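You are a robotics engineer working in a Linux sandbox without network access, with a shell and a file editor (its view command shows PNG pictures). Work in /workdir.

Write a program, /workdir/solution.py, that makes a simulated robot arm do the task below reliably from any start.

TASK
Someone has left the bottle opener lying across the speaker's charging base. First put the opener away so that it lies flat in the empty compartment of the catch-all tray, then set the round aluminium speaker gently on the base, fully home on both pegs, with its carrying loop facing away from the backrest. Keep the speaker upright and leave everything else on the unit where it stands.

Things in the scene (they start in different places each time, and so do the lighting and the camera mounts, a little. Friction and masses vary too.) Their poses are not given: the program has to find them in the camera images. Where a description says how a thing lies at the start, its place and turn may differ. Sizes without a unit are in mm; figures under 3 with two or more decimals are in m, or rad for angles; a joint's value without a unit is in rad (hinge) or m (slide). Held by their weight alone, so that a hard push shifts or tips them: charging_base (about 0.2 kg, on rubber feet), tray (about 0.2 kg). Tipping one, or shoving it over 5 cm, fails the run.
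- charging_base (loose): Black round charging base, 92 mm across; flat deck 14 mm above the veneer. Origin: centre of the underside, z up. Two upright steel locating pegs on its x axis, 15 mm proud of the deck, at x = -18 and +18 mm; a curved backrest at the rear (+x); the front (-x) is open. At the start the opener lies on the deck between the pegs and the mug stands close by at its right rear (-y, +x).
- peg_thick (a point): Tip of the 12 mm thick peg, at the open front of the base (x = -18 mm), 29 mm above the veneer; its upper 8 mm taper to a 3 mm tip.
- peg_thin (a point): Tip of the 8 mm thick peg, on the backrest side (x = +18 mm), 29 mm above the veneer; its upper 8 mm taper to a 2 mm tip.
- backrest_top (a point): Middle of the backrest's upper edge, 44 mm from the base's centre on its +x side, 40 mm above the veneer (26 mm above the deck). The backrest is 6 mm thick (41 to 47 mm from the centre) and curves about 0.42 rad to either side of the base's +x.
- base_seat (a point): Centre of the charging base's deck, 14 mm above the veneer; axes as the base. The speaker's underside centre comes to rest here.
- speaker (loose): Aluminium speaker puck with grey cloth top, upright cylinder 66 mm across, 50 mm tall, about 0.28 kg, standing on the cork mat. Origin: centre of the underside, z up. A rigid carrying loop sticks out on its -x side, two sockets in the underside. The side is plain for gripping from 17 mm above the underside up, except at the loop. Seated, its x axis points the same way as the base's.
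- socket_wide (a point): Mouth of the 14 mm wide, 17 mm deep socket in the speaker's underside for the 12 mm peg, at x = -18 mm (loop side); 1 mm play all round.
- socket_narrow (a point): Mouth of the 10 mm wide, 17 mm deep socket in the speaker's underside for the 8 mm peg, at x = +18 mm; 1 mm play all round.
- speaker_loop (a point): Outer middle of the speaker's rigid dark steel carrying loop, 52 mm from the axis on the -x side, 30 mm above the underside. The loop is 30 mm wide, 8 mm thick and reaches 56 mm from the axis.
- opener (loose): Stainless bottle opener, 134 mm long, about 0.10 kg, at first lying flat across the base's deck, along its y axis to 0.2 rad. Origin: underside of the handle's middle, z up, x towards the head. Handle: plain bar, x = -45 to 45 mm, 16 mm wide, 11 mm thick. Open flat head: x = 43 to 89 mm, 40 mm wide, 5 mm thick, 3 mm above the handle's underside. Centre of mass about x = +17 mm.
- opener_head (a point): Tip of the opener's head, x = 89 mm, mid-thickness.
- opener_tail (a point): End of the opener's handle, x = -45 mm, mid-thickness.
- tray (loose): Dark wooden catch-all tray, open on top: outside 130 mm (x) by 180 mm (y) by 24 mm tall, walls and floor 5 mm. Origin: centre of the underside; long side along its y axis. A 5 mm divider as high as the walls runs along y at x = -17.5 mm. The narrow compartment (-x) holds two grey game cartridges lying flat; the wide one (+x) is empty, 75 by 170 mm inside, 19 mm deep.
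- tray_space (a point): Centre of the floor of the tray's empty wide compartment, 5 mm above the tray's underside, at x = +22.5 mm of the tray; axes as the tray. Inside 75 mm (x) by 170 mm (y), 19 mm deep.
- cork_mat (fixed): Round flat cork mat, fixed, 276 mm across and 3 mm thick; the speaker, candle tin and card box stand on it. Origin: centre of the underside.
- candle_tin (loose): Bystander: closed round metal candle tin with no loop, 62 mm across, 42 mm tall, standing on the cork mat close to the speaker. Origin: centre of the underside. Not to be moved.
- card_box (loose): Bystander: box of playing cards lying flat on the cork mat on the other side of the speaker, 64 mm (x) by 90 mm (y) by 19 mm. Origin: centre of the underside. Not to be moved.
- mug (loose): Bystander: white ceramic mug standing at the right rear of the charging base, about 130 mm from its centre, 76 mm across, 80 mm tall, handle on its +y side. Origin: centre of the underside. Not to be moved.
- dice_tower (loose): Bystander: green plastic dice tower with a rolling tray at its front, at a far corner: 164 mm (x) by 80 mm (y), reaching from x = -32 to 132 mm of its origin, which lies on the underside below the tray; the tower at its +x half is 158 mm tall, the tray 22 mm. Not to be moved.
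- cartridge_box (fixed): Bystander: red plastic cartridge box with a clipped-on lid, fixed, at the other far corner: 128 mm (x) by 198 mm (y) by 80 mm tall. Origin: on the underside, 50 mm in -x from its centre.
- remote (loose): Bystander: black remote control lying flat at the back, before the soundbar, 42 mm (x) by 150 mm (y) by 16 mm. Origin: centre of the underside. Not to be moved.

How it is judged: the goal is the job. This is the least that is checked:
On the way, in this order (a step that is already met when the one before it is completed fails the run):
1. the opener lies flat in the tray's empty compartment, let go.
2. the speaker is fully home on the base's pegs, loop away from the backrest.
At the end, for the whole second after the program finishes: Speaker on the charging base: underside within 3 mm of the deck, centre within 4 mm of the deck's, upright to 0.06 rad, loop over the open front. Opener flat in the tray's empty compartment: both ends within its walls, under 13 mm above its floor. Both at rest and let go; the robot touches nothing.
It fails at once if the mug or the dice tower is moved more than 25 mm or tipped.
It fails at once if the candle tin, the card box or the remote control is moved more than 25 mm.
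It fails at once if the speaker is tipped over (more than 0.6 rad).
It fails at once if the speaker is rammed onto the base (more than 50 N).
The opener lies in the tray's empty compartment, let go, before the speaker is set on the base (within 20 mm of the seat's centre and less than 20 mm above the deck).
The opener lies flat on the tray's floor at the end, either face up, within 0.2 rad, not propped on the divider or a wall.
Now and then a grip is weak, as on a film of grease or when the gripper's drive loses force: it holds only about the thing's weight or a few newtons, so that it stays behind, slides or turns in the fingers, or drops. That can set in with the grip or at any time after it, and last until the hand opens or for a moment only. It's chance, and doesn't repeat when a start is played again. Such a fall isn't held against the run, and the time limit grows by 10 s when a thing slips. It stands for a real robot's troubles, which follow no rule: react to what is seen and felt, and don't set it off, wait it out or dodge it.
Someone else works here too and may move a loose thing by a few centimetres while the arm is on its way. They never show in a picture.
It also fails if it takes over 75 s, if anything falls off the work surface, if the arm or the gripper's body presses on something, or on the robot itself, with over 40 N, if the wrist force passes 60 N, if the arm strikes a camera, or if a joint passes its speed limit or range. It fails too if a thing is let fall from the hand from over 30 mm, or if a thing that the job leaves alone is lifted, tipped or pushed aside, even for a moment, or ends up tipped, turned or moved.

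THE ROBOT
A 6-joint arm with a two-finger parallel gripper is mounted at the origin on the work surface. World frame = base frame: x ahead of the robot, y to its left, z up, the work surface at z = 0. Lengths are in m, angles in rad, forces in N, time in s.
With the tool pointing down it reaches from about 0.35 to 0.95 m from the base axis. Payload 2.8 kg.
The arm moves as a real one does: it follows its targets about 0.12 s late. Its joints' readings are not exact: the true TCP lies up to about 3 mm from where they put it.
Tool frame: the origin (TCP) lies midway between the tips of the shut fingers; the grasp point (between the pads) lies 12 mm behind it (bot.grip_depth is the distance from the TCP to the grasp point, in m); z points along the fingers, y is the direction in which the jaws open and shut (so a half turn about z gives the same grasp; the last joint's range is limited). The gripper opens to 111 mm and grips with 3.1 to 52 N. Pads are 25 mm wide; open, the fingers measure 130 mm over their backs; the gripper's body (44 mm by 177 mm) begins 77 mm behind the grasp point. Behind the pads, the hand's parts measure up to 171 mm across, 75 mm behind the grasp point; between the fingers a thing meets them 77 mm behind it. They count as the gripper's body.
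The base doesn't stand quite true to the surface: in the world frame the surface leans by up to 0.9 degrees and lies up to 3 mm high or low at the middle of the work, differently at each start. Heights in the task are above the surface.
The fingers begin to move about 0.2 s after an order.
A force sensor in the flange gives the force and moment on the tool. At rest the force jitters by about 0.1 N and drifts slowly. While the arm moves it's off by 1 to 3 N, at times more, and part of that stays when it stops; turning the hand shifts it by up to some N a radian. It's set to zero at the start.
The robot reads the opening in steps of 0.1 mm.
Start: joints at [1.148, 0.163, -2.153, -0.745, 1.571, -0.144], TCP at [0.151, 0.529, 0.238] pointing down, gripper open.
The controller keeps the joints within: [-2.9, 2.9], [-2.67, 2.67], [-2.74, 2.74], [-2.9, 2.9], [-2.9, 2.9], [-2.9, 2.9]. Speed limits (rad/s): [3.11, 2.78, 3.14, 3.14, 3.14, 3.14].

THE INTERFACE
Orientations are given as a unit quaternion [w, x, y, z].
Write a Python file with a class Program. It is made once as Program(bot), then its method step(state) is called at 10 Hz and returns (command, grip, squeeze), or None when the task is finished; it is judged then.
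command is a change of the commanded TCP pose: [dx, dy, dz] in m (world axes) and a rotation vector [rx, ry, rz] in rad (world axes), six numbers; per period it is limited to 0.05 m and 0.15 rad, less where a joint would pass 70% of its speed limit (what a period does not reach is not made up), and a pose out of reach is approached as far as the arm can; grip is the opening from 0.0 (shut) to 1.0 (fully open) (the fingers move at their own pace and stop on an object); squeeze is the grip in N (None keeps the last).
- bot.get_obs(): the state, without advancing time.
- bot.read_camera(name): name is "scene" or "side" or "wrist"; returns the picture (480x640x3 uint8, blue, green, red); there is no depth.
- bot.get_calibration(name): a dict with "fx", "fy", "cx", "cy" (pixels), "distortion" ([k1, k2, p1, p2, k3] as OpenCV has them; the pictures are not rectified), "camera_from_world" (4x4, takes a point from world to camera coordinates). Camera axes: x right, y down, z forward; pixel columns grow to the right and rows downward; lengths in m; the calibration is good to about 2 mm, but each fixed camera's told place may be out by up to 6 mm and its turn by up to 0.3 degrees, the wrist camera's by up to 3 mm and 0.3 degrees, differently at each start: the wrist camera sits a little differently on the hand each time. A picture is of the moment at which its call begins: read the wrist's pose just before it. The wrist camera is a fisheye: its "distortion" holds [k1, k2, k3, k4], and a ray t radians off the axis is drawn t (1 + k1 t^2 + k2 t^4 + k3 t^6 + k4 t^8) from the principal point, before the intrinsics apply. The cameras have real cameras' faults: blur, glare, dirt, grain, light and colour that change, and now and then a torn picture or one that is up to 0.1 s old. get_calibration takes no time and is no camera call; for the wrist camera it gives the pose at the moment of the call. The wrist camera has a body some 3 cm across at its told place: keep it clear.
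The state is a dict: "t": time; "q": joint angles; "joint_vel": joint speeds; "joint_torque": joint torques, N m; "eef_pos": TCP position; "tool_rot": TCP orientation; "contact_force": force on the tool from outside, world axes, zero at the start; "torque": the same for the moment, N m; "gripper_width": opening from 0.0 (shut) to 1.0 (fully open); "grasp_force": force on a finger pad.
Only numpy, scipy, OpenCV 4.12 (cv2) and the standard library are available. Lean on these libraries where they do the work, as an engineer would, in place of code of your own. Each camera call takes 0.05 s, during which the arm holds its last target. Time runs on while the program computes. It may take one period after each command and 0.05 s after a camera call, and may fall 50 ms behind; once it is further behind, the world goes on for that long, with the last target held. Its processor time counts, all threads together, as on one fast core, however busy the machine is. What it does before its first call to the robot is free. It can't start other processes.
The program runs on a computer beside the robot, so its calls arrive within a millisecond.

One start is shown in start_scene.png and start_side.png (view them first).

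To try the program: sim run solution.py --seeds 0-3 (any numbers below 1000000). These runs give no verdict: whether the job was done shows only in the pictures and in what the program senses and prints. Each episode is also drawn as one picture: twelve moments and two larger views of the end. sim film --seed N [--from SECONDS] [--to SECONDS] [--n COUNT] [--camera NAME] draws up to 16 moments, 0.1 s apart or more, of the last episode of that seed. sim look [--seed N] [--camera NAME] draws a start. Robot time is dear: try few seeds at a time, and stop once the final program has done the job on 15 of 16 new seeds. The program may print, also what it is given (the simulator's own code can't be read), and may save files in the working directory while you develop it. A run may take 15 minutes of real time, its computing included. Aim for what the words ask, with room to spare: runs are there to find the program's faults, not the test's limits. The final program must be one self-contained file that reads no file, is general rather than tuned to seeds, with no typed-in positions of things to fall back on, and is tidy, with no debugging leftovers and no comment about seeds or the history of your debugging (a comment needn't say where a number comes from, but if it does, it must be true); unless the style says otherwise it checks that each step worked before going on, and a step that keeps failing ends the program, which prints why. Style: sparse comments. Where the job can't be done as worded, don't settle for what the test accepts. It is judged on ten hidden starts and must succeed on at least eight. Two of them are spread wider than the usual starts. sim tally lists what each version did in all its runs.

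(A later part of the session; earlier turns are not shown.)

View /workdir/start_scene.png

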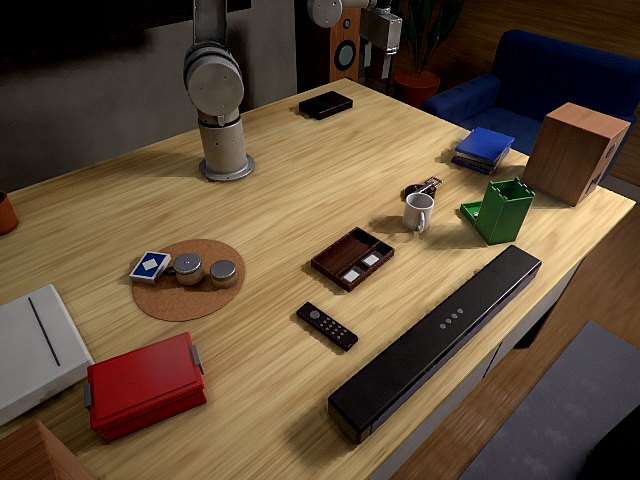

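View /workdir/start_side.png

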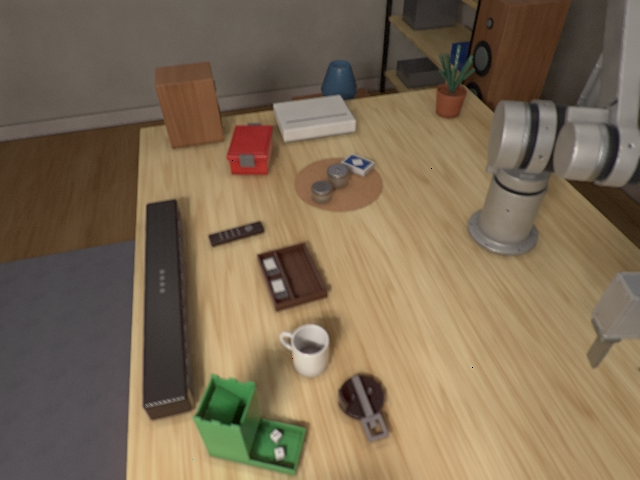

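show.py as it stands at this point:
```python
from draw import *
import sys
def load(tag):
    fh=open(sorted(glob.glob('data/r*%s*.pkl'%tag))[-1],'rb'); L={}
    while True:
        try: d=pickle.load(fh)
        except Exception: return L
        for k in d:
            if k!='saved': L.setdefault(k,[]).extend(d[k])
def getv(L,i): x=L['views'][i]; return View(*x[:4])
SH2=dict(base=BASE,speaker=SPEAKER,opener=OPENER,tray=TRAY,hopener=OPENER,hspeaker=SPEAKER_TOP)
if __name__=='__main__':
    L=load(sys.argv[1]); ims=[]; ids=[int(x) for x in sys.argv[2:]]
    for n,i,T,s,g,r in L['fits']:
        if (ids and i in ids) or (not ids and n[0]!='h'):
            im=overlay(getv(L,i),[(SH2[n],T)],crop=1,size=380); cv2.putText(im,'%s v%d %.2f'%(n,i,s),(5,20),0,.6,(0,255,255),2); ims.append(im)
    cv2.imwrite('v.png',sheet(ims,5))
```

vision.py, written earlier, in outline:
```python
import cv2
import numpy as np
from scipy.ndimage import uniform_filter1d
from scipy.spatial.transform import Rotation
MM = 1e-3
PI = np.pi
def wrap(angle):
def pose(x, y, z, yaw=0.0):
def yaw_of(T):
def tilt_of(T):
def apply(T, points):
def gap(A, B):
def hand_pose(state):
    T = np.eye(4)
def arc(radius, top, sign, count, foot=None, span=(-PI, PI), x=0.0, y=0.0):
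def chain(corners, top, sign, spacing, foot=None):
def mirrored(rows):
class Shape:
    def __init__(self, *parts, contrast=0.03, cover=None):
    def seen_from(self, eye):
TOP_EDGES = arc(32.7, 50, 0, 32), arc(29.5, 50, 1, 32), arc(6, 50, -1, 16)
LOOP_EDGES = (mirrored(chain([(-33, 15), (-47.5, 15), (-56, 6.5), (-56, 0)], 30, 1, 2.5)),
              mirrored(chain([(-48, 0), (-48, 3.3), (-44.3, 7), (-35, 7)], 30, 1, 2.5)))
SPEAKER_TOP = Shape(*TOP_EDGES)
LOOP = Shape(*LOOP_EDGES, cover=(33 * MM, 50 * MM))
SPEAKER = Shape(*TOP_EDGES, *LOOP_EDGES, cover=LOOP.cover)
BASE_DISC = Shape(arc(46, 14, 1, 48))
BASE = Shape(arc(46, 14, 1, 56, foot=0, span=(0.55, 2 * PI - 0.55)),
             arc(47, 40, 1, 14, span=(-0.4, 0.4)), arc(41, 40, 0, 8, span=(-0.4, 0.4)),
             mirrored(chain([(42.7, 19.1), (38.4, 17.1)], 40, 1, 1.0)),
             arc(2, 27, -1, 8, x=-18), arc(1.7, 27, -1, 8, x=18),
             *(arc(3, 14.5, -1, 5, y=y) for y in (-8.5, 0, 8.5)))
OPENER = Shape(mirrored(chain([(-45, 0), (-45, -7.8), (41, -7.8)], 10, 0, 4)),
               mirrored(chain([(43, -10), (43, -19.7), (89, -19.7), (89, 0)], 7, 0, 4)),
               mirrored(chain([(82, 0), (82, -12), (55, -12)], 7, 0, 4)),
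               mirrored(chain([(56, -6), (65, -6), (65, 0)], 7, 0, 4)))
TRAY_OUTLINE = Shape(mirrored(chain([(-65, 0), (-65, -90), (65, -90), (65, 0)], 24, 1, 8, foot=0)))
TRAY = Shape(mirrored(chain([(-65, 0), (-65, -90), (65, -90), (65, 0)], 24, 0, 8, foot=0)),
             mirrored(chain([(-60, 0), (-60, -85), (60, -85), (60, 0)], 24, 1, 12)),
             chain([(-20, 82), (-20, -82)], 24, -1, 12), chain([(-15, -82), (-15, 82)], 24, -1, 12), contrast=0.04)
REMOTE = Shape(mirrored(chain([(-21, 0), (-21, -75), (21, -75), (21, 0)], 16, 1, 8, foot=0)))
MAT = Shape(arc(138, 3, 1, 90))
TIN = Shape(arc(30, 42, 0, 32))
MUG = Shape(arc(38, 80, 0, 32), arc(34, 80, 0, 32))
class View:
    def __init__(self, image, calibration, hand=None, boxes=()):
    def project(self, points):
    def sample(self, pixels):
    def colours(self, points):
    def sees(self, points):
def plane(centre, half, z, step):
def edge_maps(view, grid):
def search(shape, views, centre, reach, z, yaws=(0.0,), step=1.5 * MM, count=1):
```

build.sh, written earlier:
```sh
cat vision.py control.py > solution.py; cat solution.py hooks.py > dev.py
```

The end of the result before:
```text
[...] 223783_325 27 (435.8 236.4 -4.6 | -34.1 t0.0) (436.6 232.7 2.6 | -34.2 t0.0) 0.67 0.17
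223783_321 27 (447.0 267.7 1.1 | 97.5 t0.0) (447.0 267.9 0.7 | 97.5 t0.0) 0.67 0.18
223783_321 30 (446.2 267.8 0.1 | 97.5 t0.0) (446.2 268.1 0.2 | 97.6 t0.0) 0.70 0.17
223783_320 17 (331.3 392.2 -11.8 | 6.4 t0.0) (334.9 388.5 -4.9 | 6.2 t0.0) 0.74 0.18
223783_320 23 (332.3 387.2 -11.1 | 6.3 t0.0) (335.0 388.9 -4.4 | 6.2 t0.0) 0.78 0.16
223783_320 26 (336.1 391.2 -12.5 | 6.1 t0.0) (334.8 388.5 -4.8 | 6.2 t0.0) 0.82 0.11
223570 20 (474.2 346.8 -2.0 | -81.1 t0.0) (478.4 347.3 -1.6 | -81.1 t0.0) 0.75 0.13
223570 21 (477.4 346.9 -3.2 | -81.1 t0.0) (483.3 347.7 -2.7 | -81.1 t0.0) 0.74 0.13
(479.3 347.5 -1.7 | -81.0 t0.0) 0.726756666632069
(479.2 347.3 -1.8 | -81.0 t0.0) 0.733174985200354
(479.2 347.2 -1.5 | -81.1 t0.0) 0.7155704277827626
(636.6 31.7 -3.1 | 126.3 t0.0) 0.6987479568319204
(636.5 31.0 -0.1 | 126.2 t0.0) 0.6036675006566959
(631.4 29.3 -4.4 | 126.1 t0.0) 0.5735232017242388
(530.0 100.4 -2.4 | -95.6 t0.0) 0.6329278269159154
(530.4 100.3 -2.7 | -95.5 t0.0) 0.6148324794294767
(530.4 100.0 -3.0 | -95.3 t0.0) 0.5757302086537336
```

```bash
cd /workdir; sh build.sh; sim run dev.py --seeds 0,4,5,6
```

```text
seed 0: ran (40.69 s, 1.89 s of it while the program computed)
  peaks (forces smoothed over 0.04 s; joint_speed as a share of its limit): {'wrist_N': 24.36, 'joint_speed': 0.44}
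  printed:
    log 223898_325527
    5.7 spot opener v3 (548.0 -69.7 14.5 | 116.0 t0.0) 0.60
    5.7 spot base v3 (550.4 -72.9 0.9 | 21.8 t0.0) 0.66
    7.2 confirm opener v4 True (549.1 -71.0 13.7 | 115.0 t0.0) 0.55 -> (548.5 -70.1 13.4 | 115.4 t0.0)
    9.2 lower [-7.6  0.7 12.8] z 17.3 (expected 13.4) peak [11.5  3.1 21.9]
    10.1 grip opener v5 (-22.5 -1.1 -6.7 | 0.1 t0.1) (-21.4 -0.3 -1.6 | -0.2 t2.0) 0.63 w15.8
    13.4 spot tray v20 (436.4 233.6 2.0 | -34.0 t0.0) 0.65
    14.7 confirm tray v21 True (436.7 232.5 3.8 | -34.0 t0.0) 0.80 -> (436.5 232.6 3.7 | -34.0 t0.0)
    18.0 lower [-0.9  0.3  3.6] z 11.6 (expected 15.4) peak [1.5 1.1 3.5]
    20.0 spot opener v23 (442.6 203.8 7.4 | 55.9 t0.0) 0.72
    20.0 spot tray v23 (436.7 233.0 3.4 | -34.1 t0.0) 0.67
    22.4 spot speaker v24 (450.0 -250.7 0.5 | 92.7 t0.0) 0.81
    25.3 spot speaker v25 (452.4 -253.7 0.5 | 92.7 t0.0) 0.77
    26.6 confirm speaker v26 True (453.4 -255.4 0.1 | 92.7 t0.0) 0.75 -> (452.6 -253.6 2.6 | 92.7 t0.0)
    27.8 lower None z 28.7 (expected 30.6) peak [1.3 1.8 1.2]
    28.4 grip speaker v27 (-0.8 -1.3 -27.4 | -0.1 t0.1) (-4.7 -1.5 -29.3 | -0.1 t3.5) 0.64 w65.5
    32.3 spot base v45 (549.1 -72.3 -1.6 | 21.0 t0.0) 0.64
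    33.6 confirm base v46 True (547.7 -73.7 -0.8 | 19.8 t0.0) 0.64 -> (548.9 -73.1 2.7 | 21.5 t0.0)
    37.1 lower [-4.5  1.   8.8] z 42.9 (expected 43.0) peak [ 9.   1.3 15.7]
    39.2 spot speaker v49 (548.6 -71.8 15.8 | 21.5 t0.0) 0.83
    39.2 spot base v49 (548.8 -71.6 -1.4 | 20.7 t0.0) 0.62
    Done: the opener is in the tray and the speaker is on its base.
seed 4: ran (42.81 s, 1.76 s of it while the program computed)
  peaks (forces smoothed over 0.04 s; joint_speed as a share of its limit): {'wrist_N': 32.33, 'joint_speed': 0.51}
  printed:
    log 223909_323049
    4.6 spot opener v3 (516.1 -342.4 15.1 | 72.7 t0.0) 0.64
    4.6 spot base v3 (512.8 -353.0 -1.3 | -22.9 t0.0) 0.68
    6.0 confirm opener v4 True (516.7 -342.7 13.5 | 72.9 t0.0) 0.64 -> (516.5 -342.4 14.7 | 72.9 t0.0)
    8.0 lower [-6.9  7.5 16. ] z 18.8 (expected 14.7) peak [12.7 13.  26.9]
    9.0 grip opener v5 (-19.2 -0.5 -5.5 | 0.5 t0.0) (-19.3 -0.3 -5.0 | 0.4 t0.5) 0.58 w15.8
    13.3 spot tray v26 (524.0 315.4 -8.4 | -113.8 t0.0) 0.61
    14.6 confirm tray v27 True (522.1 317.1 -9.1 | -113.9 t0.0) 0.72 -> (524.0 315.8 -8.7 | -113.8 t0.0)
    16.9 lower [ 0.4 -0.9  4.3] z 8.0 (expected 1.8) peak [ 4.9  2.1 13.2]
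    19.1 spot opener v29 (532.4 280.2 -0.1 | 156.0 t0.0) 0.74
    19.1 spot tray v29 (517.0 310.0 -9.3 | -113.7 t0.0) 0.65
    22.5 spot speaker v30 (517.3 -16.2 -0.6 | 176.6 t0.0) 0.78
    25.6 spot speaker v31 (517.6 -15.9 -0.3 | 176.2 t0.0) 0.79
    27.1 confirm speaker v32 True (518.0 -15.5 0.9 | 176.2 t0.0) 0.61 -> (517.6 -15.8 1.2 | 176.2 t0.0)
    28.4 lower None z 28.2 (expected 29.2) peak [0.8 1.8 1.2]
    29.0 grip speaker v33 (0.2 -0.7 -27.6 | -31.5 t0.1) (2.9 -1.3 -26.4 | -31.5 t2.3) 0.52 w65.5
    35.0 spot base v64 (517.4 -355.3 -2.3 | -26.1 t0.0) 0.64
    36.3 confirm base v65 True (516.1 -356.7 -1.8 | -25.3 t0.0) 0.79 -> (517.1 -355.7 0.2 | -25.5 t0.0)
    39.3 lower [-2.1  4.7  5.7] z 41.5 (expected 41.8) peak [ 3.7  6.1 10.3]
    41.4 spot speaker v68 (518.6 -355.8 13.5 | -25.9 t0.0) 0.79
    41.4 spot base v68 (517.8 -356.0 -2.2 | -25.4 t0.0) 0.59
    Done: the opener is in the tray and the speaker is on its base.
seed 5: ran (40.18 s, 1.52 s of it while the program computed)
  peaks (forces smoothed over 0.04 s; joint_speed as a share of its limit): {'wrist_N': 22.79, 'joint_speed': 0.55}
  printed:
    log 223912_334842
    4.6 spot opener v3 (512.8 -314.1 7.9 | 76.0 t0.0) 0.55
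    4.6 spot base v3 (508.8 -324.7 -7.4 | -12.4 t0.0) 0.67
    6.0 confirm opener v4 True (511.7 -315.4 4.1 | 75.6 t0.0) 0.60 -> (512.5 -314.7 7.8 | 76.0 t0.0)
    8.1 lower [-4.   4.4 11.5] z 10.7 (expected 7.8) peak [ 5.7  5.4 14.1]
    9.0 grip opener v5 (-16.4 0.1 -3.1 | -0.7 t0.1) (-16.7 -0.0 -3.9 | -0.8 t0.5) 0.64 w15.8
    13.2 spot tray v26 (531.0 100.5 -3.1 | -95.4 t0.0) 0.65
    14.4 confirm tray v27 True (530.4 100.0 -3.2 | -95.4 t0.0) 0.68 -> (530.7 100.2 -2.8 | -95.4 t0.0)
    17.1 lower [-0.9  0.5  5.7] z 6.2 (expected 5.4) peak [ 4.   1.  11.8]
    19.2 spot opener v29 (507.2 85.9 0.7 | -4.3 t0.0) 0.68
    19.2 spot tray v29 (530.8 107.9 -4.8 | -95.8 t0.0) 0.59
    20.7 spot speaker v30 (386.0 341.3 3.4 | -118.2 t0.0) 0.59
    24.2 spot speaker v31 (382.1 340.0 4.0 | -118.4 t0.0) 0.61
    25.6 confirm speaker v32 True (382.8 340.7 3.1 | -118.6 t0.0) 0.60 -> (382.3 340.0 4.5 | -118.2 t0.0)
    26.9 lower None z 30.3 (expected 31.4) peak [0.9 0.6 0.8]
    27.5 grip speaker v33 (-0.0 -0.9 -27.0 | 0.2 t0.0) (0.5 -1.0 -28.0 | 0.2 t1.1) 0.53 w65.5
    32.5 spot base v58 (510.8 -328.6 -10.0 | -13.1 t0.0) 0.65
    33.8 confirm base v59 True (510.1 -328.0 -9.1 | -13.3 t0.0) 0.57 -> (510.5 -328.6 -7.1 | -12.8 t0.0)
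    36.4 lower [-3.6  4.1 11.7] z 34.7 (expected 33.9) peak [ 6.5  5.7 19.7]
    38.7 spot speaker v62 (511.6 -331.3 6.6 | -13.2 t0.0) 0.76
    38.7 spot base v62 (511.6 -330.3 -8.0 | -13.3 t0.0) 0.58
    Done: the opener is in the tray and the speaker is on its base.
seed 6: ran (37.76 s, 1.76 s of it while the program computed)
  peaks (forces smoothed over 0.04 s; joint_speed as a share of its limit): {'wrist_N': 26.39, 'joint_speed': 0.51}
  printed:
    log 223914_337492
    4.7 spot opener v3 (537.1 -217.8 15.4 | 77.7 t0.0) 0.75
    4.7 spot base v3 (535.4 -225.3 -0.1 | -7.9 t0.0) 0.55
    6.1 confirm opener v4 True (536.9 -218.0 16.1 | 77.2 t0.0) 0.68 -> (537.2 -217.9 14.6 | 77.4 t0.0)
    8.4 lower [-9.9  6.7 17.6] z 16.8 (expected 14.6) peak [12.5  8.3 22.6]
    9.3 grip opener v5 (-18.5 -1.2 -2.2 | 0.2 t0.1) (-17.8 -1.1 -1.5 | 0.4 t1.8) 0.65 w15.8
    12.4 spot tray v18 (639.2 34.0 -7.3 | 126.4 t0.0) 0.63
    13.7 confirm tray v19 True (640.9 33.0 -8.5 | 126.4 t0.0) 0.60 -> (639.6 34.0 -7.1 | 126.4 t0.0)
    15.7 lower [-1.  -0.   9.7] z 7.5 (expected 0.1) peak [ 1.1  1.  13.4]
    17.6 spot opener v21 (606.7 45.6 4.3 | 36.0 t0.0) 0.74
    17.6 spot tray v21 (627.6 34.1 -10.5 | 126.3 t0.0) 0.65
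    19.6 spot speaker v22 (391.3 397.8 5.4 | -58.3 t0.0) 0.56
    21.9 spot speaker v23 (390.3 398.5 5.7 | -58.4 t0.0) 0.60
    23.2 confirm speaker v24 True (389.2 399.6 5.6 | -60.1 t0.0) 0.69 -> (390.0 398.7 7.7 | -58.5 t0.0)
    24.4 lower None z 31.6 (expected 34.1) peak [1.6 1.3 1.2]
    25.1 grip speaker v25 (0.4 -1.2 -25.7 | -0.2 t0.1) (0.5 -1.4 -26.2 | -0.2 t0.3) 0.76 w65.5
    29.6 spot base v47 (539.7 -227.5 -0.3 | -10.1 t0.0) 0.65
    31.0 confirm base v48 True (538.4 -227.6 -0.9 | -11.2 t0.0) 0.57 -> (539.3 -227.5 1.7 | -10.2 t0.0)
    34.1 lower [-6.5  3.1 11.9] z 41.6 (expected 41.4) peak [ 8.5  5.  17.2]
    36.3 spot speaker v51 (543.4 -228.7 15.9 | -10.0 t0.0) 0.76
    36.3 spot base v51 (542.7 -228.5 0.7 | -10.3 t0.0) 0.56
    Done: the opener is in the tray and the speaker is on its base.
seed 0 drawn, picture: /workdir/pics/film_25_0.png
seed 4 drawn, picture: /workdir/pics/film_25_4.png
seed 5 drawn, picture: /workdir/pics/film_25_5.png
seed 6 drawn, picture: /workdir/pics/film_25_6.png
4 run
```

```bash
cd /workdir; cat > t4.py <<'E'
from show import *
import vision
tags=['223783_321','223783_320','223570','223898','223909','223912','223914']
Ls={t:load(t) for t in tags}
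D=[(t,i,getv(L,i),g,r) for t,L in Ls.items() for n,i,T,s,g,r in L['fits'] if n=='tray' and g is not None]
def mk(so,co,ci,sp):
    o=mirrored(chain([(-65, 0), (-65, -90), (65, -90), (65, 0)], 24, so, 8, foot=0))
    i=np.vstack([mirrored(chain([(-60, 0), (-60, -85), (60, -85), (60, 0)], 24, 1, sp)),chain([(-20, 82), (-20, -82)], 24, -1, sp), chain([(-15, -82), (-15, 82)], 24, -1, sp)])
    return o,i,co,ci
ims=[]
for t,i,v,g,r in D:
    T,s=spot_tray(v,g,r); 
    O=Shape(mk(0,0,0,12)[0],contrast=.12)
    rough = search(TRAY_OUTLINE, [v], g[:2, 3], r, g[2, 3], turns(0.04, yaw_of(g), 0.8), 2 * MM)[0][0]
    T2,s2=best_fit(O,[v],[rough @ pose(x * MM, y * MM, 0) for x, y in ((0, 0), (3, 3), (3, -3), (-3, 3), (-3, -3))],dz=.006)
    print(t,i,f(rough),f(T),'%.2f'%s,f(T2),'%.2f'%s2)
    if t in('223909','223912','223914'): ims.append(overlay(v,[(TRAY,T)],crop=1,size=600))
cv2.imwrite('v.png',sheet(ims,3))
# speaker edge residuals by direction
for t in tags[2:]:
    L=Ls[t]; fs=[x for x in L['fits'] if x[0]=='speaker']; c=[x for x in fs if x[4] is None][0]
    for i in (c[1]-1,c[1]):
        v=getv(L,i); T=pose(*c[2][:3,3],yaw_of(v.hand)); v.boxes=()
        j,o,s=match_edges(SPEAKER_TOP,v,T,2); print(t,i,o[:32].reshape(8,4).mean(1),o[32:64].reshape(8,4).mean(1),o[64:].reshape(4,4).mean(1))
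E
python3 t4.py
```

View /workdir/v.png

```text
223783_321 27 (444.0 270.0 0.0 | 98.0 t0.0) (447.0 267.9 0.7 | 97.5 t0.0) 0.67 (447.1 267.8 0.8 | 97.5 t0.0) 0.46
223783_321 30 (444.9 271.7 1.6 | 97.5 t0.0) (446.2 268.1 0.2 | 97.6 t0.0) 0.70 (446.2 267.9 0.3 | 97.5 t0.0) 0.55
223783_320 17 (332.0 394.0 0.0 | 7.4 t0.0) (334.9 388.5 -4.9 | 6.2 t0.0) 0.74 (331.3 392.2 -11.8 | 6.4 t0.0) 0.66
223783_320 23 (333.3 388.2 -11.8 | 6.4 t0.0) (335.0 388.9 -4.4 | 6.2 t0.0) 0.78 (331.9 391.2 -10.6 | 6.4 t0.0) 0.65
223783_320 26 (334.3 390.1 -12.2 | 6.2 t0.0) (334.8 388.5 -4.8 | 6.2 t0.0) 0.82 (331.6 390.6 -13.0 | 6.2 t0.0) 0.71
223570 20 (478.0 346.0 0.0 | -80.8 t0.0) (478.4 347.3 -1.6 | -81.1 t0.0) 0.75 (474.3 346.7 -1.7 | -81.1 t0.0) 0.68
223570 21 (482.2 346.8 -2.0 | -81.1 t0.0) (483.3 347.7 -2.7 | -81.1 t0.0) 0.74 (480.0 350.2 -11.4 | -81.0 t0.0) 0.63
223898 20 (432.0 238.0 0.0 | -35.0 t0.0) (436.4 233.6 2.0 | -34.0 t0.0) 0.65 (435.4 237.1 -3.7 | -34.0 t0.0) 0.51
223898 23 (434.5 238.6 3.7 | -34.0 t0.0) (436.7 233.0 3.4 | -34.1 t0.0) 0.67 (435.3 240.6 -11.7 | -34.2 t0.0) 0.50
223909 26 (528.0 318.0 0.0 | -113.0 t0.0) (524.0 315.4 -8.4 | -113.8 t0.0) 0.61 (524.9 313.1 -4.1 | -113.9 t0.0) 0.50
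223909 29 (520.0 311.8 -8.7 | -113.8 t0.0) (517.0 310.0 -9.3 | -113.7 t0.0) 0.65 (520.0 311.8 -17.7 | -113.7 t0.0) 0.50
223912 26 (534.0 96.0 0.0 | -94.7 t0.0) (531.0 100.5 -3.1 | -95.4 t0.0) 0.65 (530.6 100.2 -2.6 | -95.4 t0.0) 0.62
223912 29 (530.7 112.2 -2.8 | -95.4 t0.0) (530.8 107.9 -4.8 | -95.8 t0.0) 0.59 (533.6 109.9 -12.0 | -95.7 t0.0) 0.61
223914 18 (636.0 32.0 0.0 | 126.7 t0.0) (639.2 34.0 -7.3 | 126.4 t0.0) 0.63 (640.9 28.9 -3.2 | 126.0 t0.0) 0.39
223914 21 (631.6 36.0 -7.1 | 126.4 t0.0) (627.6 34.1 -10.5 | 126.3 t0.0) 0.65 (631.0 36.6 -11.3 | 126.3 t0.0) 0.50
223570 23 [-0.7 -0.2 -0.3 -0.6 -0.2 -0.2 -0.2 -0.5] [-1.2 -1.5 -0.5 -0.4 -0.   0.3  0.1 -0.4] [-0.9  0.4  0.1 -0.2]
223570 24 [ 0.2 -0.6  0.2  1.2  0.4 -0.4 -0.2 -0.1] [-2.  -2.2 -0.4  0.7 -0.7 -0.3 -1.7  0.1] [ 0.   0.3 -0.6  0.1]
223898 25 [-0.4 -0.9 -0.9 -0.1  0.3 -0.4 -0.5 -0.1] [-0.6 -0.6 -0.8 -0.1  0.  -0.3 -0.1 -0.2] [-0.1 -0.3  0.2 -0. ]
223898 26 [ 0.4 -0.1 -0.5 -0.1  0.8 -1.1 -1.  -0.1] [-0.5 -0.1 -0.5 -0.6 -0.6 -1.3 -0.4 -0.2] [ 1.1 -0.4 -0.9  0. ]
223909 31 [-0.6  0.  -0.8 -0.3  0.3 -0.2 -0.5 -1.4] [-1.3 -0.2 -0.6 -0.1 -0.1 -0.  -0.2 -0.9] [ 0.3 -0.  -0.1 -0.7]
223909 32 [-0.3  0.3  0.1  0.1  1.6 -0.1 -0.5 -0.6] [-1.1 -0.1 -0.3 -0.5  0.1  0.2 -0.4 -1.7] [ 1.1 -0.2 -1.6 -0.1]
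223912 31 [-0.4  0.   0.   0.2 -0.1 -0.4 -0.9 -0.5] [-1.4 -1.   0.1  0.5  0.1 -0.5 -1.1 -0. ] [-1.1 -0.3 -1.3  0.1]
223912 32 [-0.5 -1.  -0.4 -0.2  0.2 -0.   0.2 -0. ] [-1.2 -1.9 -1.   0.2 -0.1 -0.2 -0.  -0.4] [-0.7 -1.6 -0.5  1.1]
223914 23 [-0.3 -1.1 -0.9  0.1  0.4 -0.3 -1.3 -0.5] [-0.4 -0.8 -0.3  0.4  0.4  0.5 -0.5 -0.6] [-0.2 -0.3 -0.3 -0.4]
223914 24 [ 1.2  0.1 -0.9 -1.  -0.6 -0.6 -0.6  0.8] [-1.  -0.8 -0.6 -0.7 -0.8 -0.6 -0.6 -0.6] [ 1.5 -0.3 -0.5  0.9]
```

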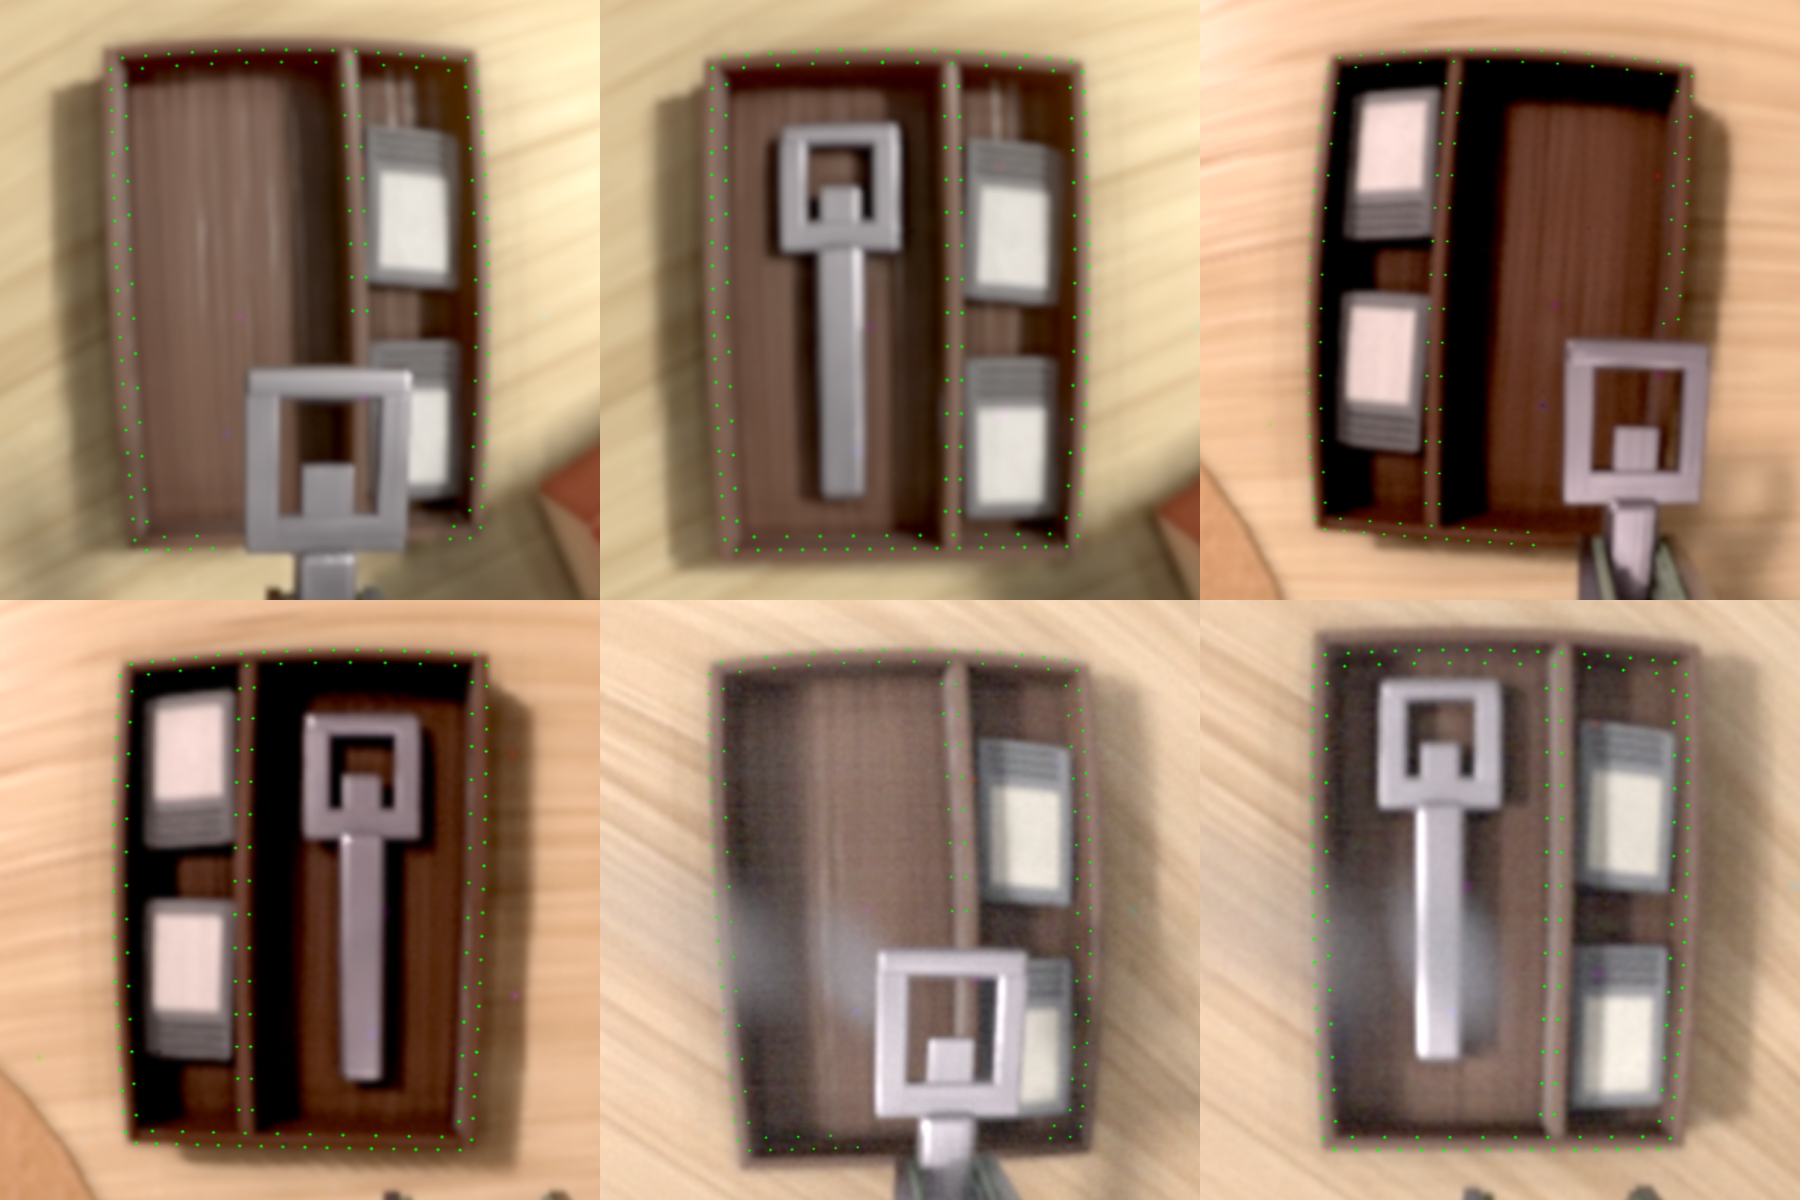

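```bash
cd /workdir; cat > t4.py <<'E'
from show import *
import copy
tags={'223783_321':.8,'223783_320':-4.2,'223570':-2,'223898':2,'223909':-1.5,'223912':-3.3,'223914':-2}
Ls={t:load(t) for t in tags}
D=[(t,i,getv(L,i),g,r) for t,L in Ls.items() for n,i,T,s,g,r in L['fits'] if n=='tray' and g is not None]
for t,i,v,g,r in D:
    rough = search(TRAY_OUTLINE, [v], g[:2, 3], r, 0, turns(0.04, yaw_of(g), 0.8), 2 * MM)[0][0]
    st=[rough @ pose(x * MM, y * MM, 0) for x, y in ((0, 0), (3, 3), (3, -3), (-3, 3), (-3, -3))]
    A=best_fit(TRAY,[v],st,np.arange(-9,10,3)*MM,dz=.02)
    c=copy.copy(v); im=v.image+.3*v.black; c.image=np.repeat((100*im[...,1]/im[...,2])[...,None],3,2); c.black=0
    O=Shape(mirrored(chain([(-65, 0), (-65, -90), (65, -90), (65, 0)], 24, 1, 6, foot=0)),contrast=.02)
    B=best_fit(O,[c],[rough],dz=.02,windows=(7,5,3,2,2))
    C=fit(TRAY,[v],B[0],windows=(2,2))
    print(t,i,tags[t],*['%s %.2f'%(f(T),s) for T,s in (A,B,C)])
E
python3 t4.py
```

```text
223783_321 27 0.8 (447.0 267.9 0.7 | 97.5 t0.0) 0.67 (447.0 267.3 -0.8 | 97.5 t0.0) 0.53 (447.0 267.9 0.7 | 97.5 t0.0) 0.67
223783_321 30 0.8 (446.2 268.1 0.2 | 97.6 t0.0) 0.70 (446.2 267.8 -2.4 | 97.6 t0.0) 0.60 (446.2 268.1 0.2 | 97.6 t0.0) 0.70
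223783_320 17 -4.2 (334.9 388.6 -5.0 | 6.2 t0.0) 0.74 (335.1 385.8 -6.9 | 6.2 t0.0) 0.74 (335.3 385.4 -4.6 | 6.2 t0.0) 0.63
223783_320 23 -4.2 (335.0 388.9 -4.4 | 6.2 t0.0) 0.77 (331.6 388.5 -16.8 | 5.9 t0.0) 0.74 (332.6 388.9 -14.7 | 6.1 t0.0) 0.42
223783_320 26 -4.2 (334.8 388.5 -4.8 | 6.2 t0.0) 0.82 (331.7 389.9 -16.2 | 6.3 t0.0) 0.78 (331.7 390.7 -13.0 | 6.2 t0.0) 0.62
223570 20 -2 (478.4 347.3 -1.5 | -81.1 t0.0) 0.76 (477.7 347.0 -3.8 | -80.8 t0.0) 0.80 (478.4 347.3 -1.6 | -81.1 t0.0) 0.76
223570 21 -2 (477.4 346.8 -2.7 | -81.2 t0.0) 0.74 (476.1 346.9 -8.1 | -81.1 t0.0) 0.77 (477.4 346.8 -2.8 | -81.2 t0.0) 0.74
223898 20 2 (436.3 233.9 1.7 | -33.9 t0.0) 0.65 (435.5 236.8 -4.0 | -33.7 t0.0) 0.49 (435.6 237.0 -3.4 | -34.0 t0.0) 0.59
223898 23 2 (436.7 233.0 3.5 | -34.1 t0.0) 0.67 (437.0 232.5 2.0 | -34.1 t0.0) 0.70 (436.7 233.0 3.5 | -34.1 t0.0) 0.66
223909 26 -1.5 (521.3 315.1 -2.6 | -113.9 t0.0) 0.62 (522.6 319.7 -18.0 | -113.8 t0.0) 0.63 (522.3 319.6 -16.8 | -113.8 t0.0) 0.59
223909 29 -1.5 (517.0 310.0 -9.2 | -113.7 t0.0) 0.65 (518.7 306.6 -5.7 | -113.7 t0.0) 0.64 (518.9 308.0 -3.2 | -113.7 t0.0) 0.63
223912 26 -3.3 (530.9 100.5 -3.1 | -95.4 t0.0) 0.65 (529.2 98.0 -4.4 | -95.9 t0.0) 0.73 (530.2 96.8 -2.2 | -95.5 t0.0) 0.32
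223912 29 -3.3 (530.8 107.9 -4.8 | -95.8 t0.0) 0.59 (530.5 114.9 -6.3 | -95.9 t0.0) 0.58 (531.1 114.2 -4.2 | -96.0 t0.0) 0.40
223914 18 -2 (639.3 34.0 -7.3 | 126.4 t0.0) 0.63 (637.7 33.5 -5.2 | 126.3 t0.0) 0.38 (639.1 33.9 -7.1 | 126.3 t0.0) 0.59
223914 21 -2 (627.5 34.0 -10.6 | 126.3 t0.0) 0.65 (631.6 36.2 -14.2 | 126.4 t0.0) 0.43 (631.0 36.5 -11.0 | 126.3 t0.0) 0.65
```

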